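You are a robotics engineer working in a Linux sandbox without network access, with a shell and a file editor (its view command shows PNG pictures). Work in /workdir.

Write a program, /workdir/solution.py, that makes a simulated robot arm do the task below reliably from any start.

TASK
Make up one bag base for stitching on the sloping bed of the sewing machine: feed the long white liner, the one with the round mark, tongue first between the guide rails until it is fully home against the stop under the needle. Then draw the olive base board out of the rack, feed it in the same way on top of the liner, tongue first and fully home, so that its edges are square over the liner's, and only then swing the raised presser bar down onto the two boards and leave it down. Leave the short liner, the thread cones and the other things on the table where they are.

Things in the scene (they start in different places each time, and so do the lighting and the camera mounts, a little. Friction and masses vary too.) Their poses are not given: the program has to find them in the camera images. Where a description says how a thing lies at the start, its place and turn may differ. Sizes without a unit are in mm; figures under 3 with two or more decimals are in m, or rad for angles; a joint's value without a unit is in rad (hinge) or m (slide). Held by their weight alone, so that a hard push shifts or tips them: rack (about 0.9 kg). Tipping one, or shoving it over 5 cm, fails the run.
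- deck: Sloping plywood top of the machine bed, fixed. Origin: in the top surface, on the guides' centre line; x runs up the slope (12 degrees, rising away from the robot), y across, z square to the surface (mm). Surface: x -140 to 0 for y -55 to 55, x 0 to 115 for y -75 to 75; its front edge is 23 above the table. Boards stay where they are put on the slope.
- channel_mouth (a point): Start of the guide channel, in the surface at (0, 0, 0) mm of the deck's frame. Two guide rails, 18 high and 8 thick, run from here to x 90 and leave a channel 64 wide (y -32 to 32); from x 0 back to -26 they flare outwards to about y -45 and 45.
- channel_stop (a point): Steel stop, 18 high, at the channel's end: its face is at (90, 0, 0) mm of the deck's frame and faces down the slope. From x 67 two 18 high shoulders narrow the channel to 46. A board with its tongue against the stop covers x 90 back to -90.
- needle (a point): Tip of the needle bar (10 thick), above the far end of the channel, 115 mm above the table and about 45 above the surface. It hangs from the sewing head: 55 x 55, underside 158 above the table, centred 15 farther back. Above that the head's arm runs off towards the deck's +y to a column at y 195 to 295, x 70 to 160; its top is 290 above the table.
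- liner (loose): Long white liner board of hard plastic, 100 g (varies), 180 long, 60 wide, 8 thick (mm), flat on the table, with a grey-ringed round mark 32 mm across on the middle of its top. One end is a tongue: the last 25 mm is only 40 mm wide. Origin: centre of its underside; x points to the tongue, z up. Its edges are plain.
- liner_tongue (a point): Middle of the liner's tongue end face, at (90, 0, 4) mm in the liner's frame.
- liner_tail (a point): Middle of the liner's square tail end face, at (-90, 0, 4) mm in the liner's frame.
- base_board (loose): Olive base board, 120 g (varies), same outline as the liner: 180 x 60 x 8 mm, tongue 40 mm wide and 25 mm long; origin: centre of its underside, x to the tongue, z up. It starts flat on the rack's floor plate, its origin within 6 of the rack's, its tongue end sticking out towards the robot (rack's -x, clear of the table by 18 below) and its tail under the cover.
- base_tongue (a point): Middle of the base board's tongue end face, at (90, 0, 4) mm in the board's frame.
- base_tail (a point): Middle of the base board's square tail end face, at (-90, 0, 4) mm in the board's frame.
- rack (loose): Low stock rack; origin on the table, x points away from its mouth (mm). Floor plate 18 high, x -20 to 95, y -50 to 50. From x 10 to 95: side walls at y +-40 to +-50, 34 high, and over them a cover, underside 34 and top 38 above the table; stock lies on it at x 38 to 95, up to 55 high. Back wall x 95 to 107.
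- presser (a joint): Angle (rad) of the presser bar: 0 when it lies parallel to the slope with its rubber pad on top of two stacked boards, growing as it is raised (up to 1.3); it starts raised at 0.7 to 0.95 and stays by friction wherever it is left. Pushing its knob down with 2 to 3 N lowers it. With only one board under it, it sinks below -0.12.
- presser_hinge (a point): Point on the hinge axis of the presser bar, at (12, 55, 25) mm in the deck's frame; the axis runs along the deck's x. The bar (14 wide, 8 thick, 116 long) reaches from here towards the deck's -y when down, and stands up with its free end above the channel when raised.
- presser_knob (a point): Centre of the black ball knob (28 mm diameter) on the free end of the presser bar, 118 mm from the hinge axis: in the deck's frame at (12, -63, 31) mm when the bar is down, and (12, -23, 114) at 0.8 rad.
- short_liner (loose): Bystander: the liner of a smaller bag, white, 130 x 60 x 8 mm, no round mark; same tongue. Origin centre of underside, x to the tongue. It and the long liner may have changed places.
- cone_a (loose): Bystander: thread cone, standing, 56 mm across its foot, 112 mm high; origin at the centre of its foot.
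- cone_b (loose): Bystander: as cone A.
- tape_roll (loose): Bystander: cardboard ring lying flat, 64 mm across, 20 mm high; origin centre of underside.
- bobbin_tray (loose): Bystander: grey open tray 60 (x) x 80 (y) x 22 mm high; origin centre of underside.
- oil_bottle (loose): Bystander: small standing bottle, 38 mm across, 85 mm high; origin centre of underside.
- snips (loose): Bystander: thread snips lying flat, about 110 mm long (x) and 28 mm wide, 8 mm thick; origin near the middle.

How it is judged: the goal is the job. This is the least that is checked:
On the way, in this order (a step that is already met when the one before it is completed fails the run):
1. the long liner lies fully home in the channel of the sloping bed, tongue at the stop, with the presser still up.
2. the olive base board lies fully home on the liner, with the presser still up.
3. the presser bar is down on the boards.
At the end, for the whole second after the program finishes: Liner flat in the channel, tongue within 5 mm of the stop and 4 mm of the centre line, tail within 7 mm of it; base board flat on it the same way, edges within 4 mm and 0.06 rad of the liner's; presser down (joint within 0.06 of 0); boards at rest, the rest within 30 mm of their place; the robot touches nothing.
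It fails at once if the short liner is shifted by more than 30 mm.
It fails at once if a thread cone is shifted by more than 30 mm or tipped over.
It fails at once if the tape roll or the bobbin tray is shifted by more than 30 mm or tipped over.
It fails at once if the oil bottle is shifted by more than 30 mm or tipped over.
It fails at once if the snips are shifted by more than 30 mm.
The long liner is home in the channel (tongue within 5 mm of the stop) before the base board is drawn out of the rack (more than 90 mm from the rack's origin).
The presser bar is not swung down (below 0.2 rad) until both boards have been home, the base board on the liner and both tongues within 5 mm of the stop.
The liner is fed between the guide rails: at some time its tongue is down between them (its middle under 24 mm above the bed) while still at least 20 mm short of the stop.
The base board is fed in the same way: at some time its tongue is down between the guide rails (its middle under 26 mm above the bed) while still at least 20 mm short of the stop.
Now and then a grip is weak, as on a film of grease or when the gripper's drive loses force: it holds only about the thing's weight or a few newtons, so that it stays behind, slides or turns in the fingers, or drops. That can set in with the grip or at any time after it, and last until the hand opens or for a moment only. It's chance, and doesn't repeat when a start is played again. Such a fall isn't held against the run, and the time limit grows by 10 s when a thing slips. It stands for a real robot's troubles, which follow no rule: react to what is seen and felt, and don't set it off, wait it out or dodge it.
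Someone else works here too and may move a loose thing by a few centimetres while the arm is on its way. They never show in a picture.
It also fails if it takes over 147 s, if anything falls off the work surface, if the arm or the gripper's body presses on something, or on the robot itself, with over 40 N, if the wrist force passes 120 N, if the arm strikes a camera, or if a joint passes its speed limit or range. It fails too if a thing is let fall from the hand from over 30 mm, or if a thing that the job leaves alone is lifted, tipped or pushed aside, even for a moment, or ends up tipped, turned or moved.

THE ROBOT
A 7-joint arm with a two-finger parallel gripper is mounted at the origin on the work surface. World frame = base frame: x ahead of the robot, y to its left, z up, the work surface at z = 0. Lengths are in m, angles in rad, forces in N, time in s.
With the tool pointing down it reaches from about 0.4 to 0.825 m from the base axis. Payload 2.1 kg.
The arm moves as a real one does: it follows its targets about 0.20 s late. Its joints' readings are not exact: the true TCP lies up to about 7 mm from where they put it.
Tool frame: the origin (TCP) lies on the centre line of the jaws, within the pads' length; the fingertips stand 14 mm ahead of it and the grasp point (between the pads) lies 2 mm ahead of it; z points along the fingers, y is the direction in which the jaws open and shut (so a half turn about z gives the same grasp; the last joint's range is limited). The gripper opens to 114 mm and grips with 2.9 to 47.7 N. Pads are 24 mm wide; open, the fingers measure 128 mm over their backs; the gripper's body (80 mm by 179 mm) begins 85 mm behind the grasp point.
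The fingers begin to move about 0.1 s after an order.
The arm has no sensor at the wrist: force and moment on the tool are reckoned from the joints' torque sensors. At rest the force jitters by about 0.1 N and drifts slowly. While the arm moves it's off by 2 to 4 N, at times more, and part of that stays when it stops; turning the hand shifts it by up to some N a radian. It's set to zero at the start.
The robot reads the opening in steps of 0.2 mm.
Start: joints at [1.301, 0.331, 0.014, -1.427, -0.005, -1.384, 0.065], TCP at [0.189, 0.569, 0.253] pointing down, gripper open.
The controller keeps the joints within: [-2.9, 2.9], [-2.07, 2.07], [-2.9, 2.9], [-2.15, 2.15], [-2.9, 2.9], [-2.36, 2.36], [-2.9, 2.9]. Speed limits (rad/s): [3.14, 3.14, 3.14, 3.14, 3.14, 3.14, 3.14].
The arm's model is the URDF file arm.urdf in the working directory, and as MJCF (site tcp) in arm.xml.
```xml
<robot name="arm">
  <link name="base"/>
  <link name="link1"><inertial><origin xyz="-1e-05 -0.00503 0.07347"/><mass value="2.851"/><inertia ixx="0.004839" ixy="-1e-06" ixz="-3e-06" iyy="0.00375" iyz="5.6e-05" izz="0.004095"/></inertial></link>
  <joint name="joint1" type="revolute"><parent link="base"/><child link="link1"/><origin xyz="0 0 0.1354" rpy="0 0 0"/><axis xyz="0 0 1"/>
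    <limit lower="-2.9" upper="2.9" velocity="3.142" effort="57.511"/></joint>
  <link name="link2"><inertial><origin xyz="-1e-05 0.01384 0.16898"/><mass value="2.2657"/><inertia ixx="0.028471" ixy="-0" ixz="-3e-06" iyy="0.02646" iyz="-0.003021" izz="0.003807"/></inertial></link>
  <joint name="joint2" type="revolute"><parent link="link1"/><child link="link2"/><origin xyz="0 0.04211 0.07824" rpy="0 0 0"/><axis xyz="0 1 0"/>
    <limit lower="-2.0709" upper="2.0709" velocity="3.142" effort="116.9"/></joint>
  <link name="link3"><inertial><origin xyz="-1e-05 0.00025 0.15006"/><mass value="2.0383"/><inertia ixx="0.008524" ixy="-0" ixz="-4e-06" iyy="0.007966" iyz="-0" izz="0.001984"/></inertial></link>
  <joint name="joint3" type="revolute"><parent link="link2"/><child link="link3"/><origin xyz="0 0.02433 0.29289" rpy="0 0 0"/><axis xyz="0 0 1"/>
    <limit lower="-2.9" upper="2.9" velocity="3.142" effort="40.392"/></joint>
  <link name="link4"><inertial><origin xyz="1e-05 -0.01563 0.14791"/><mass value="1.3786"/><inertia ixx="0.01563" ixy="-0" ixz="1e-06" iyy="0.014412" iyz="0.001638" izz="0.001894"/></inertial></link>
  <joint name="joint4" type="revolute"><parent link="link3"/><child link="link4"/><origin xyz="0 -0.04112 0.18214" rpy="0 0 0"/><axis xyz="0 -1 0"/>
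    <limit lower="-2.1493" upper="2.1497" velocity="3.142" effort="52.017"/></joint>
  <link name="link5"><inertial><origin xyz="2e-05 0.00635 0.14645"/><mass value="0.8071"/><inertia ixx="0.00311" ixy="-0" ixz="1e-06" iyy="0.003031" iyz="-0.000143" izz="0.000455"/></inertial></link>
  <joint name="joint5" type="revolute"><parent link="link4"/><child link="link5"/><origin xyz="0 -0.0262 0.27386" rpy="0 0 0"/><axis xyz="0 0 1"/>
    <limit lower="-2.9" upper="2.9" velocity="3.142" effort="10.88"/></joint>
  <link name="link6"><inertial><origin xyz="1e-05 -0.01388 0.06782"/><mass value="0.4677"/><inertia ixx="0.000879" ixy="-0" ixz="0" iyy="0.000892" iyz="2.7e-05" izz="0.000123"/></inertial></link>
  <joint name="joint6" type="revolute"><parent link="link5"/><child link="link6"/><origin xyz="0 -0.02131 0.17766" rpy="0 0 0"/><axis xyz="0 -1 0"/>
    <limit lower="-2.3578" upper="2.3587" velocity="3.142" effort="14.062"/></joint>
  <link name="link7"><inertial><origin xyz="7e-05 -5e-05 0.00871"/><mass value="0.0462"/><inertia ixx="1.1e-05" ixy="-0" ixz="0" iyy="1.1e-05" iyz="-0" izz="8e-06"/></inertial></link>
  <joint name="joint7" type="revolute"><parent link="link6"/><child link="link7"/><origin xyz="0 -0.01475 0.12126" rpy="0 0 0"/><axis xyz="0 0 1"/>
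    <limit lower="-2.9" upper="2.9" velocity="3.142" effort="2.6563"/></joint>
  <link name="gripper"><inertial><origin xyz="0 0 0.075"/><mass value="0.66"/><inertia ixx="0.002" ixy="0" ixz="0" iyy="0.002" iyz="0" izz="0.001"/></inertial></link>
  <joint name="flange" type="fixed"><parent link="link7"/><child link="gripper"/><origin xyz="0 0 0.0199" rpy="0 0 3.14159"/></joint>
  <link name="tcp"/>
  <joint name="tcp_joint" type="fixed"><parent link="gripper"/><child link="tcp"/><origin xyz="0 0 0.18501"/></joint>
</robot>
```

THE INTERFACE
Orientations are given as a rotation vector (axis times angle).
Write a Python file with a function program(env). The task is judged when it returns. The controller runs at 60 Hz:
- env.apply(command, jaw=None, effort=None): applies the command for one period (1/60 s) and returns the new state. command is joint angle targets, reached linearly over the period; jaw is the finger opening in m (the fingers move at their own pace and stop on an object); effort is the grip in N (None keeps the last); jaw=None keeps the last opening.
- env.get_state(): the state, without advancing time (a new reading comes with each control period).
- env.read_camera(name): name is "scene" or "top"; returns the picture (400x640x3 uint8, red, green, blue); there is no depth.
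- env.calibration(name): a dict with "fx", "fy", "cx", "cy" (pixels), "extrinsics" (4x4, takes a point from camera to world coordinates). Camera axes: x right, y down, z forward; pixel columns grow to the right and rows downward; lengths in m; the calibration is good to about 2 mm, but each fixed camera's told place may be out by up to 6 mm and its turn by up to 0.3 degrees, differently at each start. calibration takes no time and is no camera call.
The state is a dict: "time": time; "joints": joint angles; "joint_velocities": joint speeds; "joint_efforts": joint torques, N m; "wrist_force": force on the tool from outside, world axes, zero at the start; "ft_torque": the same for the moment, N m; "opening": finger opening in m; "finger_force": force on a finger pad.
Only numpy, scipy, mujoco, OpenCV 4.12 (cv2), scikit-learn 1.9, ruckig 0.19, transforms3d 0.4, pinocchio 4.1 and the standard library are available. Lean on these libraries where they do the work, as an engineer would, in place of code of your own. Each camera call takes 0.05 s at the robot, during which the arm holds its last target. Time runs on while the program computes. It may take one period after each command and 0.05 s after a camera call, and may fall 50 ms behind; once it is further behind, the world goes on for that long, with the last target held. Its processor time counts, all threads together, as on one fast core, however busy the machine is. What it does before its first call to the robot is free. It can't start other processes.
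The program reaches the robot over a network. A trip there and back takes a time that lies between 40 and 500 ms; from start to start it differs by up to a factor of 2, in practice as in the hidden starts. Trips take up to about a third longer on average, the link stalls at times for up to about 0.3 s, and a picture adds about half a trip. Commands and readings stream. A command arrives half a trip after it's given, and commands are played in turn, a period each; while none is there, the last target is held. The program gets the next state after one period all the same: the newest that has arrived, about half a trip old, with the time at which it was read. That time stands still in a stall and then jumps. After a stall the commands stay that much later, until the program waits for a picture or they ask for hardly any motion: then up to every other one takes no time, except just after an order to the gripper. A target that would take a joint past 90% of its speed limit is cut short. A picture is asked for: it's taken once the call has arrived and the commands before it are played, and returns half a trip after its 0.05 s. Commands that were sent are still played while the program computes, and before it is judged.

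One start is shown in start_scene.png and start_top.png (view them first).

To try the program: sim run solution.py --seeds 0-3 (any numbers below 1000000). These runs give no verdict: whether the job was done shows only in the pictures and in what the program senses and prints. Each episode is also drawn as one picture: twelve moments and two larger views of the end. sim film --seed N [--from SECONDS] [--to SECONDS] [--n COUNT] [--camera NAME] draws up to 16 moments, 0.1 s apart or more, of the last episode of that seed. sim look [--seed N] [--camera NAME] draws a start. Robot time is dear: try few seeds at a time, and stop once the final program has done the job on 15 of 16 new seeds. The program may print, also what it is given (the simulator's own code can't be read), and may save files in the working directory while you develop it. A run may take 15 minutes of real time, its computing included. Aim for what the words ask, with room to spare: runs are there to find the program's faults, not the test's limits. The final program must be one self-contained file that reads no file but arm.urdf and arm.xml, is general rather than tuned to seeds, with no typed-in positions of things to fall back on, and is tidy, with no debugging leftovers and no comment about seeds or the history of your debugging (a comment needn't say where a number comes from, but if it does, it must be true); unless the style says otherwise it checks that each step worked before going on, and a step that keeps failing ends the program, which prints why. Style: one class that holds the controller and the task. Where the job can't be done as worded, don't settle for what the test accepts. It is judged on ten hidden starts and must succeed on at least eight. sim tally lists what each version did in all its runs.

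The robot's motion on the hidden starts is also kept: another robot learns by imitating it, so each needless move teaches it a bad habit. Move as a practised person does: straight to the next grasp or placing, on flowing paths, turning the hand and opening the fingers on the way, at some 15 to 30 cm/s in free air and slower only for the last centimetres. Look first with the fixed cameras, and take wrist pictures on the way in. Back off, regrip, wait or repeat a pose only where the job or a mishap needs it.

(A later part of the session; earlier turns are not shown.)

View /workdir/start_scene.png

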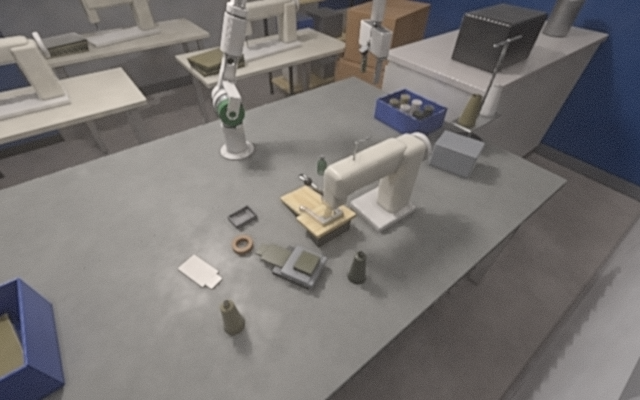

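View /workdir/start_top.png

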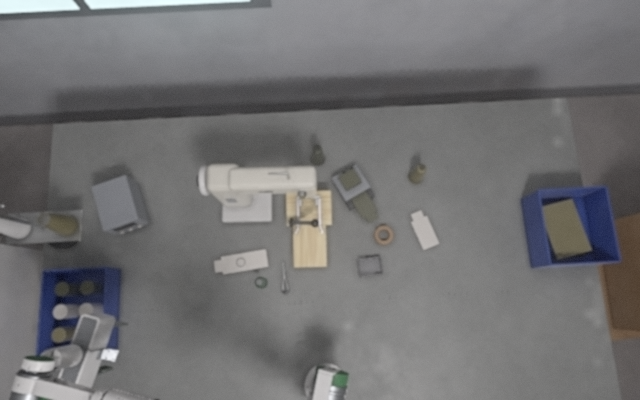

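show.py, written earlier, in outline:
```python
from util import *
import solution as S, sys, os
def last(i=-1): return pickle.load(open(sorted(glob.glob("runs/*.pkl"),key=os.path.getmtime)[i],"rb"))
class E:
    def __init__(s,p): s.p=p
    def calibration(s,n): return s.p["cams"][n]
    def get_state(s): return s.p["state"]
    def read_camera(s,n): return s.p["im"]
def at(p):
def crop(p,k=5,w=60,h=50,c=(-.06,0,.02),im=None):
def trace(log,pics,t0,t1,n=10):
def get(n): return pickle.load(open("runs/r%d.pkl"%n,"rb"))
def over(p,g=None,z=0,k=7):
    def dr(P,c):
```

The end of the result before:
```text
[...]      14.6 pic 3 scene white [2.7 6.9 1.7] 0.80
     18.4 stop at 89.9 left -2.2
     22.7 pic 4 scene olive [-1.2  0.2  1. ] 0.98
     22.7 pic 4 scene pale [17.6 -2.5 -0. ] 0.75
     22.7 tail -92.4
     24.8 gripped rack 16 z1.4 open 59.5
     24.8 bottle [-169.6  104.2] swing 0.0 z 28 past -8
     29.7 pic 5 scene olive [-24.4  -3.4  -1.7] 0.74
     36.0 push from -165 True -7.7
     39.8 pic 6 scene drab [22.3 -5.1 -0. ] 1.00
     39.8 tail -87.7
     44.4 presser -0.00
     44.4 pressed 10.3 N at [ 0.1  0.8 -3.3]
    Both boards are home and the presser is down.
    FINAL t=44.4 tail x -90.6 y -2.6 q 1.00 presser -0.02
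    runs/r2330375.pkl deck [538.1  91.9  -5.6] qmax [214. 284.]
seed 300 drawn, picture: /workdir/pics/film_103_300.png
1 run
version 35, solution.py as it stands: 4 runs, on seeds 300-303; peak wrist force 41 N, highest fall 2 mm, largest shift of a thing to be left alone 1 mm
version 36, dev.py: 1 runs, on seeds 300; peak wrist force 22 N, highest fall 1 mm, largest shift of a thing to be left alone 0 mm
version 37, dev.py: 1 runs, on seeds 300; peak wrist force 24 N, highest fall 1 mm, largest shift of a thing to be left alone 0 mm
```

```bash
cd /workdir && sed -n 310,560p solution.py
```

```bash
cd /workdir && sed -n 560,805p solution.py
```

```bash
cd /workdir && python3 -c "
from show import *
log,pics=get(2330375); l2,p2=get(2328942)
trace(log,pics,22,36.5,12)
grid([over(pics[5],.016),over(p2[5],.016),over(pics[5],.0404)])
"
```

```text
        here = frame(*self.pose)
        if self.pose[2] < TRAVEL_Z - 0.01:
            self.exit = [(here @ frame(z=0.025), BRISK), (self.raised(here @ frame(z=0.045)), FAST)]

    # ---------------------------------------------------------------- vision

    def project(self, name, points):
        camera = self.cameras[name]
        local = (np.asarray(points) - camera["extrinsics"][:3, 3]) @ camera["extrinsics"][:3, :3]
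        return local[..., :2] / local[..., 2:] * [camera["fx"], camera["fy"]] + [camera["cx"], camera["cy"]]

    def hidden(self, name, joints):
        """Mask of the pixels covered by the robot at these joints, the machine and the raised presser."""
        mask = np.zeros((400, 640), np.uint8)
        hand = self.hand_at(joints)
        solids = [transform(hand, corners(box)) for box in (HAND_BODY, BRACKET)]
        for side in np.array([-1, 1]) * (self.state["opening"] / 2 + 0.004):
            solids.append(transform(hand, corners(((-0.015, side - 0.007, 0), (0.015, side + 0.007, 0.1)))))
        if self.deck is not None:
            solids += [transform(self.machine, corners(box)) for box in (HEAD, MACHINE_ARM, COLUMN)]
            knob = self.knob(self.presser)
            bar = np.vstack([corners((end - 0.007, end + 0.007)) for end in (HINGE, knob)])
            solids += [transform(self.deck, part) for part in (bar, corners((knob - 0.012, knob + 0.012)))]
        for solid in solids:
            cv2.fillConvexPoly(mask, cv2.convexHull(np.rint(self.project(name, solid)).astype(np.int32)), 1)
        origins, axes = self.data.xpos, self.data.xmat.reshape(-1, 3, 3)[:, :, 1]
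        bones = [(origins[body], origins[body + 1], 0.042) for body in range(1, 8)]
        bones += [(origins[body], origins[body] + 0.08 * axes[body], 0.05) for body in (4, 6)]
        camera = self.cameras[name]
        for a, b, radius in bones:
            depth = ((a + b) / 2 - camera["extrinsics"][:3, 3]) @ camera["extrinsics"][:3, 2]
            ends = np.rint(self.project(name, [a, b])).astype(int).tolist()
            cv2.line(mask, *ends, 1, round(2 * radius * camera["fx"] / depth))
        return mask.astype(np.float32)

    def visible_share(self, name, points, joints):
        return np.mean(sample(self.hidden(name, joints), self.project(name, points)) < 0.5)

    def best_view(self, points, joints):
        """The largest share of the points that one camera sees, and that camera's name."""
        return max((self.visible_share(name, points, joints), name) for name in self.cameras)

    def look(self, name):
        """A picture, balanced on the table's grey, as channels in each of which one thing stands out."""
        image = cv2.GaussianBlur(self.env.read_camera(name).astype(np.float32), (0, 0), 0.6)
        self.state = self.env.get_state()
        image *= 120 / np.median(image[130:330:4, 160:480:4].reshape(-1, 3), axis=0)
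        red, green, blue = cv2.split(image)
        yellow = (red + green) / 2 - blue
        return SimpleNamespace(name=name, hidden=self.hidden(name, self.state["joints"]),
                               grey=(red + green + blue) / 3, yellow=yellow, white=blue / 3,
                               pale=blue / 3 - 0.4 * yellow, drab=0.5 * green - 0.7 * red,
                               green=np.maximum(green - red, 0) / (green + red + 40),
                               olive=cv2.GaussianBlur(2 * yellow - 2.6 * (red - green), (0, 0), 0.9))

    def masked(self, view, pose):
        """The same picture with a board at this pose counted as hiding what is behind it."""
        box = corners(((-HALF_LENGTH, -WIDTH / 2, 0), (HALF_LENGTH, WIDTH / 2, THICK)))
        hull = cv2.convexHull(np.rint(self.project(view.name, transform(pose, box))).astype(np.int32))
        return SimpleNamespace(**{**vars(view), "hidden": cv2.fillConvexPoly(view.hidden.copy(), hull, 1)})

    def silhouette(self, name, shape, pose, top, bottom):
        """Outline of a slab as seen: at `bottom` where its side faces the camera, else at `top`."""
        points, normals = shape
        eye = transform(np.linalg.inv(pose), self.cameras[name]["extrinsics"][:3, 3])
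        facing = np.sum((eye - points) * normals, axis=1) > 0
        return points + np.outer(np.where(facing, bottom, top), [0, 0, 1]), normals

    def search(self, view, channel, shape, plane, extent, yaws, cell=0.004):
        """The x, y and yaw in a plane at which an outline best matches the picture's edges."""
        points, normals = shape[0][::2], shape[1][::2]
        rim = int(np.linalg.norm(points, axis=1).max() / cell) + 2
        xs, ys = (cell * np.arange(-round(half / cell) - rim, round(half / cell) + rim + 1) for half in extent)
        grid = np.stack([*np.meshgrid(xs, ys), np.zeros((len(ys), len(xs)))], axis=-1)
        pixels = self.project(view.name, transform(plane, grid))
        gy, gx = np.gradient(cv2.GaussianBlur(sample(getattr(view, channel), pixels), (0, 0), 0.7))
        weight = (sample(view.hidden, pixels) < 0.5) / np.sqrt(gx ** 2 + gy ** 2 + 4.0)
        gx, gy = gx * weight, gy * weight
        rows, columns = len(ys) - 2 * rim, len(xs) - 2 * rim
        sides = [(normal, (normals == normal).all(axis=1)) for normal in np.unique(normals, axis=0)]
        best = (-np.inf,)
        for yaw in yaws:
            turn = frame(yaw=yaw)
            cells = np.rint(transform(turn, points)[:, :2] / cell).astype(int) + rim
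            total = np.zeros((rows, columns), np.float32)
            for normal, side in sides:
                nx, ny, _ = transform(turn, normal).tolist()
                response = nx * gx + ny * gy
                for i, j in cells[side]:
                    total -= response[j:j + rows, i:i + columns]
            j, i = np.unravel_index(total.argmax(), total.shape)
            best = max(best, (total[j, i], xs[i + rim], ys[j + rim], yaw))
        return best[1:]

    def fit(self, view, channel, shape, place, guess):
        """Refine the parameters of `place` until the outline lies on the picture's edges.

        Returns them with their quality: the share of the visible outline that found its edge."""
        points, normals = shape
        image, guess = getattr(view, channel), np.array(guess, float)
        for reach in (3.0, 2.5):
            pose = place(guess)
            pixels = self.project(view.name, transform(pose, points))
            along = self.project(view.name, transform(pose, points + 0.001 * np.cross([0, 0, 1], normals))) - pixels
            out = along[:, ::-1] * [-1, 1] / np.linalg.norm(along, axis=1, keepdims=True)
            offsets = np.arange(-reach, reach + 0.01, 0.125)
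            lines = pixels[:, None] + offsets[:, None] * out[:, None]
            drop = sample(image, lines - out[:, None]) - sample(image, lines + out[:, None])
            peak, contrast = drop.argmax(axis=1), drop.max(axis=1)
            visible = sample(view.hidden, pixels) < 0.5
            good = visible & (peak > 0) & (peak < len(offsets) - 1) & (contrast > 2.0)
            if good.sum() < 8:
                return guess, 0.0
            edges = pixels + offsets[peak, None] * out

            def misfit(step):
                gaps = self.project(view.name, transform(place(guess + step), points[good])) - edges[good]
                return np.r_[np.sum(gaps * out[good], axis=1), 50 * step[:2]]

            result = least_squares(misfit, np.zeros(len(guess)), loss="soft_l1", f_scale=0.7, ftol=1e-4)
            guess = guess + result.x
        return guess, np.sum(np.abs(result.fun[:good.sum()]) < 1.2) / visible.sum()

    def stretch(self, part):
        keep = (self.edge[0][:, 0] > part[0]) & (self.edge[0][:, 0] < part[1])
        return self.edge[0][keep], self.edge[1][keep]

    def find(self, view, channel, plane, extent, yaws=None, part=WHOLE):
        """A board lying in a plane, within `extent` of its origin: (pose, quality).

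        Without `yaws` the board is known to lie along the plane's x."""
        shape = self.stretch(part)
        bottom = THICK if channel in ("white", "pale") else 0.002     # shaded sides have colour, but little brightness
        guess = self.search(view, channel, shape, plane @ frame(z=(THICK + bottom) / 2), extent,
                            [0] if yaws is None else yaws)

        def place(p):
            return plane @ frame(p[0], p[1], 0, *p[2:])

        shape = self.silhouette(view.name, shape, place(guess), THICK, bottom)
        found, quality = self.fit(view, channel, shape, place, guess[:2] if yaws is None else guess)
        return place(found), quality

    def find_deck(self, view, plane, extent, yaws):
        """The x, y and yaw of the plywood bed, by its yellow outline."""
        points, normals = outline(DECK)
        shape = points + 0.001 * normals, normals
        x, y, yaw = self.search(view, "yellow", shape, plane, extent, yaws)
        guess = coords(plane @ frame(x, y, 0, yaw))[[0, 1, 3]]

        def place(p):
            return frame(p[0], p[1], DECK_Z, p[2], SLOPE)

        shape = self.silhouette(view.name, shape, place(guess), 0, -0.010)
        found, quality = self.fit(view, "yellow", shape, place, guess)
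        if quality < 0.4:
            raise RuntimeError(f"the {view.name} camera does not show the machine's bed")
        return found

    def find_liner(self, top):
        """The long liner, which may reach under the racked base board. A poor first match may be the short one."""
        top, matches = self.masked(top, self.base.pose), []
        for _ in range(2):
            matches.append(self.find(top, "white", frame(WORKSPACE_X), WORKSPACE_EXTENT, ANY_YAW))
            if matches[-1][1] > 0.9:
                break
            top = self.masked(top, matches[-1][0])
        return max(matches, key=lambda match: match[1])

    def covered(self, view, points):
        """Which of the points the picture shows darker or yellower than the bare table."""
        darker = 1 - view.grey / cv2.medianBlur(view.grey.clip(1, 255).astype(np.uint8), 61)
        return sample(np.maximum(darker, view.yellow / 80), self.project(view.name, points)) > 0.2

    def find_cones(self, views):
        """Points at a cone's top height under which both cameras show something all the way up."""
        grid = table_grid(0.006)
        by_machine, by_rack = (transform(np.linalg.inv(pose), grid) for pose in (self.machine, self.rack))
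        solid = (by_machine[..., 0] < -0.15) | (np.abs(by_machine[..., 1] - 0.12) > 0.23)
        solid &= (np.abs(by_rack[..., :2]) > [0.14, 0.065]).any(axis=-1)
        columns = np.stack([grid + [0, 0, z] for z in (0.02, 0.05, 0.08, 0.095)], axis=2)
        for view in views:
            solid &= self.covered(view, columns).all(axis=2)
        return grid[solid] + [0, 0, 0.105]

    def find_bottle(self, top, scene):
        """The oil bottle's foot: a dark green spot from above, green to the scene camera too unless hidden from it."""
        grid = table_grid(0.003)

        def spots(view, image, z):
            contrast = cv2.GaussianBlur(image, (0, 0), 2.5) - cv2.GaussianBlur(image, (0, 0), 6)
            return sample(contrast, self.project(view.name, grid + [0, 0, z])).clip(0)

        hidden = sample(scene.hidden, self.project("scene", grid + [0, 0, 0.035])) > 0.5
        score = spots(top, top.green, 0.03) * spots(top, -top.grey, 0.01)
        score *= np.maximum(spots(scene, scene.green, 0.035), 0.01 * hidden)
        return frame(*grid[np.unravel_index(score.argmax(), score.shape)])

    def survey(self):
        """Find the bed in both cameras, bring the two into agreement, and find the boards and what is in the way."""
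        top, scene = self.look("top"), self.look("scene")
        by_top = self.find_deck(top, frame(WORKSPACE_X, 0, DECK_Z), (0.26, 0.45), np.arange(-0.6, 0.61, 0.06))
        self.deck = frame(*by_top[:2], DECK_Z, by_top[2], SLOPE)
        scene.hidden = self.hidden("scene", self.joints)
        by_scene = self.find_deck(scene, self.deck @ frame(z=-0.005), (0.032, 0.032), [0])
        x, y, _ = (by_top + by_scene) / 2
        self.deck = frame(x, y, DECK_Z, 0.75 * by_top[2] + 0.25 * by_scene[2], SLOPE)
        for view, seen in ((top, by_top), (scene, by_scene)):
            self.cameras[view.name]["extrinsics"][:2, 3] += [x, y] - seen[:2]
        self.presser = self.presser_angle(top)
        top.hidden = self.hidden("top", self.joints)
        self.base.pose, quality = self.find(top, "olive", frame(WORKSPACE_X, 0, RACK_FLOOR), WORKSPACE_EXTENT,
                                            np.pi + np.arange(-0.9, 0.91, 0.09), TONGUE_HALF)
        if quality < 0.55:
            raise RuntimeError("the base board is not to be seen")
        self.liner.pose, quality = self.find_liner(top)
        if quality < 0.78:
            raise RuntimeError("the long liner is not to be seen")
        self.rack, self.free_spot = self.base.pose.copy(), self.liner.pose.copy()
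        self.bottle = self.find_bottle(top, scene)
        girth = [transform(self.bottle @ frame(yaw=yaw), [BOTTLE_RADIUS, 0, 0.04]) for yaw in ANY_YAW]
        low = table_grid(0.006) + [0, 0, 0.015]
        cardboard = low[sample(top.yellow, self.project("top", low)) > 25]
        self.obstacles = np.vstack([self.find_cones((top, scene)), girth, cardboard,
                                    transform(self.rack, outline(RACK)[0])])
        self.clutter = low[self.covered(top, low)]

    def shift_world(self, forward=0.0, left=0.0):
        """Move the cameras and what they have located, so that they agree with the arm."""
        shift = self.machine[:3, :2] @ [forward, left]
        cameras = [camera["extrinsics"] for camera in self.cameras.values()]
        for pose in cameras + [self.deck, self.rack, self.free_spot, self.bottle, self.base.pose]:
            pose[:3, 3] += shift

    def tail_in_channel(self, view, board):
        """How far up the bed a board's tail lies, or None if it is not on the bed and in line with the channel."""
        points = transform(self.deck, self.stretch(TAIL_END)[0])
        share, name = self.best_view(points, self.joints)
        if self.visible_share(view.name, points, self.joints) < min(share, ENOUGH_IN_VIEW):
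            view = self.look(name)
        pose, quality = self.find(view, board.on_wood, self.deck @ frame(-0.020, 0, board.floor), (0.028, 0.008),
                                  part=TAIL_END)
        on, behind = (self.project(view.name, transform(pose, corners(((x, -0.018, THICK), (x + 0.010, 0.018, THICK)))))
                      for x in (-0.080, -0.110))
        step = np.median(sample(getattr(view, board.on_wood), on) - sample(getattr(view, board.on_wood), behind))
        if quality < 0.5 or step < 0.08 * np.median(sample(view.grey, behind)):
            return None
        board.pose = pose
        return relative(self.deck, pose)[0] - HALF_LENGTH

    def resting_pose(self, board, flat, scene):
```

```text
    def resting_pose(self, board, flat, scene):
        """Raise the ends of a board, seen by the top camera, along their rays until the scene camera agrees."""
        points, normals = self.edge[0] + [0, 0, THICK], self.edge[1]
        if np.mean(sample(scene.hidden, self.project("scene", transform(flat, points))) < 0.5) < 0.4:
            return flat
        ends = transform(flat, [[-HALF_LENGTH, 0, THICK], [HALF_LENGTH, 0, THICK]])
        rays = self.cameras["top"]["extrinsics"][:3, 3] - ends
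        options = []
        for heights in product(np.arange(0, 0.09, 0.005), repeat=2):
            tail, tongue = ends + rays * (heights / rays[:, 2])[:, None]
            dx, dy, dz = tongue - tail
            pose = frame(*(tail + tongue) / 2, np.arctan2(dy, dx), np.arctan2(dz, np.hypot(dx, dy))) @ frame(z=-THICK)
            inner, outer = (sample(getattr(scene, board.channel), self.project("scene", transform(pose, points + side)))
                            for side in (-0.005 * normals, 0.005 * normals))
            options.append((np.tanh((inner - outer) / 10).mean(), max(heights), pose))
        _, height, pose = max(options, key=lambda option: option[0])
        return flat if height < 0.011 else pose

    def half_drawn(self, pose):
        """The base board's pose if it still rests on the rack's floor plate, tipped over its lip, else None."""
        out, aside, _, yaw, *_ = relative(self.rack, pose)
        if abs(aside) > 0.025 or abs(yaw) > 0.35 or not -0.03 < out < HALF_LENGTH + RACK_LIP - 0.005:
            return None
        overhang = HALF_LENGTH - RACK_LIP + out
        tip = min(np.arcsin(RACK_FLOOR / overhang), np.arctan2(RACK_GAP, 2 * HALF_LENGTH - overhang))
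        tip *= np.clip((out - RACK_LIP) / 0.008 + 0.5, 0, 1)
        return self.rack @ frame(out, aside, 0, yaw) @ frame(RACK_LIP - out, pitch=-tip) @ frame(out - RACK_LIP)

    def relocate(self, board):
        """Stand clear and find a board that has gone astray. Returns its tail's place if it is in the channel."""
        self.travel(self.lookout, jaw=JAW_CLEAR)
        top = self.look("top")
        tail = self.tail_in_channel(top, board)
        if tail is not None:
            return tail
        if board is self.liner:
            flat, quality = self.find_liner(top)
        else:
            flat, quality = self.find(top, "olive", frame(WORKSPACE_X), WORKSPACE_EXTENT, ANY_YAW)
            racked, in_rack = self.find(top, "olive", self.rack @ frame(0.04), (0.06, 0.02), NEAR_YAW, TONGUE_HALF)
            if in_rack > max(0.7, quality - 0.05) and self.half_drawn(racked) is not None:
                board.pose, board.place = self.half_drawn(racked), "half drawn"
                return None
        bed = self.deck @ frame(-0.08, 0, board.floor)
        sloping, on_bed = max((self.find(top, channel, bed, (0.07, 0.05), ANY_YAW)
                               for channel in (board.channel, board.on_wood)), key=lambda found: found[1])
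        if max(quality, on_bed) < (0.72 if board is self.liner else 0.55):
            raise RuntimeError(f"the {board.name} is nowhere to be seen")
        if on_bed > quality or (on_bed > 0.5 and np.all(np.abs(relative(bed, flat)[:2]) < 0.06)):
            x, y, _, yaw, *_ = relative(self.deck, sloping)
            if x > -HALF_LENGTH and abs(y) < 0.010 and abs(yaw) < 0.15:
                return x - HALF_LENGTH
            board.pose, board.place = sloping, "bed"
        else:
            board.pose = self.resting_pose(board, flat, self.look("scene"))
            board.place = "table" if board.pose is flat else "askew"
        return None

    @staticmethod
    def knob(angle):
        """Centre of the presser's knob in the deck's frame."""
        return HINGE + transform(frame(yaw=-np.pi / 2, pitch=angle), [0.118, 0, 0.006])

    def presser_angle(self, view):
        """The angle along the knob's arc at which a dark ball shows best."""
        angles = np.arange(-0.2, 1.3, 0.02)
        centres = transform(self.deck, [self.knob(angle) for angle in angles])
        camera = self.cameras[view.name]["extrinsics"]
        ring = np.array([np.cos(t) * camera[:3, 0] + np.sin(t) * camera[:3, 1] for t in np.arange(12) * np.pi / 6])
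        inside, outside = (np.log(sample(view.grey, self.project(view.name, centres[:, None] + r * ring)) + 20)
                           for r in (0.6 * KNOB_RADIUS, 1.4 * KNOB_RADIUS))
        return angles[np.sort(outside - inside, axis=1)[:, 1:8].mean(axis=1).argmax()]

    # ---------------------------------------------------------------- picking up

    @staticmethod
    def grasping(grasp, tilt):
        """The hand's frame in a board's, tilted about the jaws' axis with no corner below the board."""
        return frame(grasp, 0, HALF_PAD * abs(np.sin(tilt)), pitch=tilt)

    def overhangs(self, board):
        """Points on the edges of what a board on the table may lie under: the bed, and the racked base board."""
        if board.place != "table":
            return np.empty((0, 3))
        bed = transform(self.deck, outline(DECK)[0])
        return np.vstack([bed, transform(self.base.pose, self.edge[0])]) if board is self.liner else bed

    def uncovered(self, board):
        """The nearest pose on bare table to which a board can be slid so that nothing overhangs it."""
        edges, clutter = (transform(np.linalg.inv(board.pose), points)[:, :2]
                          for points in (self.overhangs(board), self.clutter))

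        def count_within(points, margin):
            return np.all(np.abs(points) < [HALF_LENGTH + margin, WIDTH / 2 + margin], axis=1).sum()

        options = []
        for angle in np.arange(16) * np.pi / 8:
            for length in np.arange(0, 0.16, 0.005):
                slide = length * np.array([np.cos(angle), np.sin(angle)])
                if not count_within(edges - slide, 0.012):
                    pose = board.pose @ frame(*slide)
                    if length == 0 or self.reachable(pose @ frame(board.grasp), -0.005):
                        options.append((length + 0.002 * count_within(clutter - slide, 0.008), pose))
                    break
        return min(options, key=lambda option: option[0])[1] if options else board.pose.copy()

    def choose_grasp(self, board):
        """The grasp and its tilt: upright by the tail, to feed in one go, unless rack, reach or obstacles forbid it."""
        if board.place in ("rack", "half drawn"):
            drawn = relative(self.rack, board.pose)[0] if board.place == "half drawn" else 0.0
            return np.clip(RACK_GRASP - drawn, TAIL_GRASP, RACK_GRASP), 0.0
        grasps = (TAIL_GRASP, -0.03, 0.0, 0.02) if board.place == "table" else (0.0, -0.03, 0.03, TAIL_GRASP)
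        options, obstacles = [], np.vstack([self.obstacles, self.overhangs(board)])
        for tilt, grasp in product((0.0, -0.15, 0.15, -0.3, 0.3, -0.5, 0.5), grasps):
            hand = board.pose @ self.grasping(grasp, tilt)
            if self.reachable(hand, -0.005):
                room = min(distance_to_boxes(transform(np.linalg.inv(hand), obstacles), WHOLE_HAND),
                           self.clearance([hand])[0] + 0.008, 0.014)
                options.append((tilt == 0, room, -len(options), grasp, tilt))
        if not options:
            raise RuntimeError(f"the {board.name} lies too close to the arm's base")
        return max(options)[3:]

    def viewpoint(self, board, part):
        """The hand frame nearest to the grasp, and the camera, for which enough of a board stays in view.

        From over the rack the liner's tail in the channel has to be in view as well."""
        over = self.raised(board.pose @ frame(self.choose_grasp(board)[0]))
        points, tail = transform(board.pose, self.stretch(part)[0]), transform(self.deck, self.stretch(TAIL_END)[0])
        options = []
        for radius in (0, 0.04, 0.08, 0.12):
            for angle in np.arange(8 if radius else 1) * np.pi / 4:
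                hand = over @ frame(radius * np.cos(angle), radius * np.sin(angle))
                if radius == 0 or (self.reachable(hand) and self.clearance([hand])[0] > 0.02):
                    joints = self.solve(self.unwound(hand))
                    share, name = self.best_view(points, joints)
                    if board.place == "rack":
                        share = min(share, self.best_view(tail, joints)[0])
                    detour = radius + np.linalg.norm(hand[:3, 3] - self.pose[:3])
                    options.append((min(share, ENOUGH_IN_VIEW) - 0.5 * detour, share, hand, name))
            _, share, hand, name = max(options, key=lambda option: option[0])
            if share >= ENOUGH_IN_VIEW:
                break
        return hand, name

    def approach(self, board):
        """Go over a board and look again, as it may have been moved meanwhile. Returns the picture."""
        part = TONGUE_HALF if board.place in ("rack", "half drawn") else WHOLE
        hand, name = self.viewpoint(board, part)
        self.travel(hand, jaw=JAW_CLEAR)
        view = self.look(name)
        pose, quality = self.find(self.masked(view, self.base.pose) if board is self.liner else view,
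                                  board.channel, board.pose, (0.06, 0.06), NEAR_YAW, part)
        if board.place == "half drawn":
            pose = self.half_drawn(pose)
        board.sighted = quality > 0.6 and pose is not None
        if board.place in ("askew", "bed"):
            board.sighted = True
        elif board.sighted:
            board.pose = pose
            if board.place == "rack":
                self.rack = pose.copy()
        return view

    def grip(self, board):
        """Come down around a board and close on it. The first time, feel for the table's height."""
        if not board.sighted:
            self.approach(board)
        if not board.sighted:
            board.place = "unknown"
            raise RuntimeError(f"the {board.name} is not where it was")
        board.sighted, (board.grasp, board.tilt) = False, self.choose_grasp(board)
        hand = board.pose @ self.grasping(board.grasp, board.tilt)
        legs = [(self.raised(hand), FAST), (hand @ frame(z=0.06), FAST), (hand @ frame(z=0.02), BRISK)]
        if self.height_known and board.place != "askew":
            self.move(legs + [(hand @ frame(z=0.0015), SLOW)])
        else:
            legs += [(hand @ frame(z=0.006), SLOW), (hand @ frame(z=-0.014), TOUCH)]
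            if self.move(legs, until=lambda: self.state["finger_force"] > 0.5):
                height = relative(hand, self.hand)[2]
                if height > 0.0075 and board.place != "askew":
                    self.obstacles = np.vstack([self.obstacles, self.hand[:3, 3]])
                    raise RuntimeError(f"the fingers came down on something beside the {board.name}")
                self.move([(hand @ frame(z=height + 0.001), SLOW)], blend=0.1)
                if not self.height_known:
                    self.z_error += height
                    self.pose = self.pose - [0, 0, height, 0, 0, 0]

        def firm():
            return self.state["finger_force"] > GRIP / 2 and abs(self.state["opening"] - WIDTH) < 0.003

        self.effort = GRIP
        self.hold(1.8, jaw=0.0, until=lambda: firm() or self.emptied())
        if not firm():
            raise RuntimeError(f"no firm grip on the {board.name}")
        self.height_known = True
        if board.place == "table" and board.tilt == 0:
            self.free_spot = self.uncovered(board)

    def emptied(self):
        return self.state["opening"] < WIDTH - 0.008

    def check_held(self, board):
        if self.emptied():
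            raise RuntimeError(f"the {board.name} slipped from the fingers")

    def slipping(self):
        return self.emptied() or self.state["finger_force"] < GRIP / 4

    def lift(self, board):
        """Legs that take a gripped board out from under what covers it, and up to travel height."""
        if board.place == "bed":
            under_presser = transform(np.linalg.inv(self.deck) @ board.pose, self.edge[0])[:, 0].max() + 0.035
            clear = self.leaning(self.along_bed(-max(under_presser, 0), up=0.03), frame())
            return [(self.along_bed(0, up=0.012), SLOW), (clear, FEED), (self.raised(clear), FAST)]
        if board.place in ("table", "askew"):
            hand, legs = frame(*self.pose), []
            slide = self.free_spot[:3, 3] - board.pose[:3, 3]
            if board.place == "table" and board.tilt == 0 and slide.any():
                hand = frame(*slide) @ hand @ frame(z=0.002)
                legs = [(hand, FEED)]
            return legs + [(hand @ frame(z=0.015), BRISK), (self.raised(hand), FAST)]
        # The tongue goes up as far as the cover allows, to pass over things in front of the rack.
        drawn, aside, _, yaw, *_ = relative(self.rack, board.pose)
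        legs = [(self.rack @ frame(drawn, aside, 0, yaw) @ frame(max(out - drawn, 0) - HALF_LENGTH, 0, 0.001, 0, pitch)
                 @ frame(HALF_LENGTH + board.grasp, 0, 0.0015), speed)
                for out, pitch, speed in ((0.002, 0.05, SLOW), (0.04, 0.07, BRISK), (0.10, 0.10, BRISK))]
        return legs + [(self.raised(legs[-1][0] @ frame(0.015)), FAST)]

    def set_down(self, board):
        """Lay a badly held board where the liner lay, on an arc about its far end in case that hangs down."""
        here = frame(*self.pose)
        legs, spot, held = [], self.free_spot, self.grasping(board.grasp, board.tilt)
        if np.linalg.norm(relative(spot @ held, here)[[0, 1, 3]] * [1, 1, 0.1]) > 0.08:
            side, lever = (1 if board.grasp <= 0 else -1), HALF_LENGTH + abs(board.grasp)
            arc = [frame(side * lever * (1 - np.cos(a)), 0, lever * np.sin(a) + 0.002) @ held
                   for a in np.linspace(1.45, 0.25, 8)]
            spot = max((spot, spot @ frame(yaw=np.pi)), key=lambda spot: (
                all(self.reachable(spot @ hand) for hand in arc + [held]),
                min(0.02, *self.clearance([spot @ hand for hand in arc], board.grasp))))
            up = self.raised(here, 0.19)
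            up[:3, 3] -= 0.025 * self.machine[:3, 0]
            legs = [(up, BRISK)] + self.route(up, self.raised(spot @ arc[0], 0.19), board.grasp)
            legs += [(spot @ hand, BRISK) for hand in arc]
        legs += [(spot @ frame(z=0.02) @ held, BRISK), (spot @ frame(z=0.003) @ held, SLOW)]
        dropped = self.move(legs, until=lambda: self.state["opening"] < WIDTH / 2)
```

```text
22.77 [  61.4 -342.2   61.2  175.7   12. ] [  61.6 -342.3   61.7  175.6   11.9] [-0.3 -0.6  0.2] 88.1 0.0 0.01
22.93 [  57.2 -341.2   36.4  176.6   12. ] [  61.5 -342.3   61.5  175.6   11.9] [-0.2 -0.5  0.3] 88.1 0.0 0.00
23.11 [  48.8 -341.1   -3.8  176.7   12. ] [  61.5 -342.3   61.4  175.6   12. ] [-0.2 -0.6  0.4] 88.1 0.0 0.00
23.37 [  43.9 -341.1  -26.9  176.7   12. ] [  61.5 -342.3   61.4  175.6   12. ] [-0.2 -0.4  0.2] 88.1 0.0 0.00
23.45 [  41.7 -341.1  -37.1  176.7   12. ] [  61.4 -342.3   61.3  175.7   12. ] [ 0.  -0.6  0.2] 88.1 0.0 0.02
23.76 [  40.7 -341.1  -41.9  176.7   12. ] [  57.3 -341.2   24.1  176.7   11.7] [0.3 0.7 1. ] 88.1 0.0 0.34
23.89 [  40.7 -341.1  -42.   176.7   12. ] [  50.7 -340.3    0.7  176.8   12. ] [ 0.1 -0.5  1.9] 88.1 0.0 0.27
24.09 [  40.7 -341.1  -42.   176.7   12. ] [  45.  -340.2  -21.9  176.7   12.1] [1.4 0.2 1.4] 88.1 0.0 0.13
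24.27 [  40.7 -341.1  -42.   176.7   12. ] [  43.3 -341.   -30.8  176.7   12. ] [ 1.3 -0.5  1.8] 88.1 0.0 0.10
24.55 [  40.7 -341.1  -42.   176.7   12. ] [  40.9 -341.1  -40.5  176.7   12. ] [0.5 1.3 1.1] 88.1 0.0 0.03
24.74 [  40.7 -341.1  -42.   176.7   12. ] [  40.8 -341.1  -41.7  176.7   12. ] [0.8 0.8 1.4] 71.2 0.0 0.01
24.95 [  40.6 -341.1  -41.6  176.7   12.1] [  40.9 -341.   -41.8  176.9   12. ] [0.6 0.8 1.6] 59.5 40.0 0.00
25.14 [  36.  -340.8  -36.2  176.6   14.1] [  40.9 -340.9  -41.9  176.9   12. ] [0.7 0.8 1.7] 59.5 40.0 0.01
25.37 [  11.6 -339.3  -27.7  176.6   15.7] [  40.8 -340.9  -41.9  176.8   12. ] [0.4 0.6 2.7] 59.5 40.0 0.01
25.56 [ -19.3 -337.5  -19.4  176.6   16.7] [  40.8 -340.9  -41.8  176.7   12. ] [0.5 0.7 3. ] 59.5 40.0 0.00
25.64 [ -46.1 -335.8   -5.4  176.6   17.1] [  40.8 -340.9  -41.9  176.7   12. ] [0.6 0.8 3.5] 59.5 40.0 0.00
25.96 [ -51.4 -334.9   38.9  176.7   14.8] [  35.4 -339.9  -38.7  176.4   13.8] [ 2.3 -1.2  0.4] 59.5 40.0 0.17
26.14 [ -54.1 -324.9   80.4 -177.9   12.3] [  17.7 -339.6  -31.6  176.5   15.4] [ 2.4  0.7 -0. ] 59.5 40.0 0.30
26.37 [ -69.  -292.9   88.9 -160.    11.3] [ -16.5 -338.   -21.2  176.4   16.7] [ 2.   0.9 -1.8] 59.5 40.0 0.36
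26.53 [ -83.5 -257.3   91.8 -140.3    9.3] [ -39.7 -336.5  -10.1  176.4   17.2] [ 1.7 -0.1 -2. ] 59.5 40.0 0.36
26.77 [ -95.3 -221.7   94.1 -120.9    6.2] [ -51.1 -336.8   33.9  176.4   15.1] [ 0.6 -0.4 -2.9] 59.5 40.0 0.57
26.93 [-104.5 -186.2   95.9 -101.7    2.5] [ -53.3 -330.6   67.1 -180.    13.1] [ 0.6 -1.4 -1. ] 59.5 40.0 0.54
27.15 [-111.  -150.6   97.   -82.7   -1.6] [ -67.2 -300.4   86.3 -163.7   11.7] [ 0.6 -1.8 -0.9] 59.5 40.0 1.18
27.35 [-114.8 -115.    97.6  -63.5   -5.4] [ -84.  -266.4   91.5 -144.7   10.2] [-0.5 -0.8  0. ] 59.5 40.0 1.33
27.53 [-116.   -79.5   97.7  -44.2   -8.7] [ -94.9 -234.2   93.9 -126.8    7.5] [ 0.7 -0.2 -0.9] 59.5 40.0 1.29
27.73 [-114.6  -43.9   97.2  -24.5  -10.9] [-104.2 -200.4   95.7 -108.4    4. ] [ 0.6  0.5 -0.6] 59.5 40.0 1.27
27.97 [-110.6  -11.2   93.7   -6.2  -11.6] [-112.4 -157.7   97.2  -85.4   -1. ] [-0.6 -1.8 -1.3] 59.5 40.0 1.25
28.15 [-105.    -0.1   71.7   -0.1   -8.7] [-116.1 -125.4   97.8  -67.9   -4.7] [-1.1 -0.7 -0.8] 59.5 40.0 1.25
28.36 [-100.4   -0.    47.7    0.    -5.5] [-117.2  -88.5   97.5  -47.8   -8.2] [-1.5 -1.4 -1. ] 59.5 40.0 1.22
28.48 [-99.7  -0.   43.8   0.   -5. ] [-119.8  -68.5   97.5  -36.3  -10.1] [-0.9 -1.4 -0. ] 59.5 40.0 1.32
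28.70 [-99.7  -0.   43.8   0.   -5. ] [-114.2  -28.4   95.3  -14.4  -11.6] [-1.7 -0.9  0.1] 59.5 40.0 1.08
29.81 [-99.   -0.   43.4   0.   -4.9] [-99.8  -0.   43.9   0.   -5. ] [-1.2 -1.3  0. ] 59.5 40.0 0.00
29.96 [-81.3  -0.   33.3   0.   -2.3] [-99.8   0.1  43.9   0.   -5. ] [-0.9 -1.3  0.2] 59.5 40.0 0.00
30.24 [-63.6  -0.   18.8   0.   -0.8] [-99.8   0.1  43.8   0.   -5. ] [-1.1 -1.2  0.1] 59.5 40.0 0.00
30.44 [-51.3  -0.   11.2   0.   -0.8] [-99.6   0.2  43.7   0.   -4.9] [-1.  -1.3  0.3] 59.5 40.0 0.03
30.57 [-38.4   0.    9.1  -0.   -0.5] [-96.5   0.5  42.1   0.1  -4.5] [-2.2 -1.4  0.7] 59.5 40.0 0.17
30.81 [-36.9  -0.    8.8  -0.   -0.5] [-76.6   0.7  28.5   0.1  -1.8] [-1.9 -0.1 -0.1] 59.5 40.0 0.27
30.98 [-36.9  -0.    8.8  -0.   -0.5] [-68.3  -1.   19.   -0.   -1.2] [-2.  -0.   0.1] 59.5 40.0 0.13
31.11 [-40.   -0.    8.9   0.   -1.1] [-60.2  -0.5  14.4  -0.   -1. ] [-1.9 -1.8 -0.6] 59.5 40.0 0.14
31.43 [-66.2   0.    9.3   0.   -5.8] [-39.8  -0.5   9.5  -0.1  -0.5] [-2.5 -0.5  1.4] 59.5 40.0 0.06
31.64 [-98.2  -0.    9.5   0.   -7.5] [-36.9   1.5   9.3  -0.4  -0.4] [-3.5  3.4  2.2] 72.1 37.5 0.13
31.74 [-130.2    0.    10.5    0.   -11.8] [-37.    1.6   9.3  -0.3  -0.4] [-2.2 -1.   1.2] 72.3 37.2 0.07
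31.99 [-162.2   -0.    11.8    0.   -17.5] [-37.    1.7   9.3  -0.2  -0.6] [-1.  -0.5  1.5] 72.3 37.0 0.09
32.11 [-191.2   -0.    13.1    0.   -23. ] [-38.8   3.4   9.7   1.3  -1.5] [ 3.5 15.5 -0.1] 75.0 3.8 2.28
32.42 [-197.3    0.    13.3    0.   -24.1] [-92.2  -1.    8.4   0.   -7.4] [ 0.2 -1.1 -0.5] 88.1 0.0 0.20
32.62 [-197.3    0.    13.3    0.   -24.1] [-123.1    0.6    9.9    0.2  -10.9] [-0.1 -1.7 -0.8] 88.1 0.0 0.32
32.81 [-193.7    0.    13.2    0.   -23.4] [-150.5    2.1   11.7    0.3  -15.4] [ 0.9 -0.5 -0.2] 88.1 0.0 0.41
33.04 [-178.8    0.    12.5    0.   -20.6] [-186.2    1.6   12.6    0.5  -21.7] [-0.2 -1.   0.7] 88.1 0.0 0.26
33.23 [-162.8   -0.    11.8   -0.   -17.6] [-196.4    0.8   13.1    0.3  -23.7] [ 0.5 -1.8  1.3] 80.6 0.0 0.05
33.33 [-146.8    0.    11.1   -0.   -14.7] [-197.1    0.7   13.2    0.2  -23.9] [ 0.6 -1.3  1.4] 69.0 0.0 0.03
33.62 [-130.8   -0.    10.5   -0.   -11.8] [-193.6   -0.1   12.2    0.   -23.4] [-1.5 -0.8  1.4] 36.9 0.0 0.11
33.83 [-114.8   -0.     9.8   -0.    -9. ] [-177.5   -0.5   11.9   -0.1  -20.5] [-1.4 -1.4  0.1] 36.0 0.0 0.18
34.04 [-103.6    0.     9.4   -0.    -7.2] [-159.9    0.2   12.    -0.1  -17.3] [-2.  -0.9  1.1] 36.0 0.0 0.19
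34.23 [-100.8    0.     9.4   -0.    -7.1] [-149.    -0.9   11.6    0.1  -15.1] [-3.  -0.5  1.1] 36.0 0.4 0.24
34.43 [-98.4   0.    9.4   0.   -7.1] [-131.4   -0.3   10.7    0.   -11.9] [-2.6  0.1  2.2] 36.0 0.7 0.22
34.60 [-96.    0.    9.4  -0.   -7.1] [-117.8   -0.2   10.1    0.    -9.5] [-2.9 -1.6  2.3] 36.0 0.7 0.20
34.81 [-93.6   0.    9.4  -0.   -7.1] [-106.4   -0.     9.4    0.    -7.6] [-3.3 -2.   2.6] 36.0 0.6 0.06
35.00 [-91.2   0.    9.4  -0.   -7. ] [-103.7   -0.1    9.5    0.1   -7.3] [-4.  -2.   0.3] 36.0 0.3 0.03
35.24 [-88.8   0.    9.4  -0.   -7. ] [-102.9   -0.1    9.4    0.    -7.5] [-9.4 -1.1  6.1] 36.0 3.6 0.03
35.40 [-97.5   0.    9.5  -0.   -7.5] [-102.8   -0.1    9.3    0.    -7.8] [-11.8  -0.5   8.9] 36.0 4.9 0.03
35.63 [-108.9    0.     9.6   -0.    -8. ] [-102.8   -0.1    9.3    0.    -8.1] [-14.8  -0.4  12. ] 36.0 6.6 0.03
35.84 [-109.     0.     9.6    0.    -8. ] [-102.8   -0.2    9.3    0.    -8.3] [-17.2  -0.1  15. ] 36.0 8.1 0.03
36.01 [-108.9   -0.     9.6    0.    -8. ] [-102.7   -0.2    9.3    0.1   -8.5] [-18.1  -0.   16.3] 36.0 8.7 0.00
36.23 [-102.2   -0.     8.4    0.    -6.9] [-103.    -0.1    9.4    0.1   -8.1] [-9.  -1.2  7.8] 36.0 3.6 0.09
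36.42 [-86.7   0.    5.6   0.   -4.3] [-103.7    0.2    9.5   -0.    -7.7] [-1.2 -1.4  1.6] 39.8 0.0 0.03
```

View /workdir/pics/a.png

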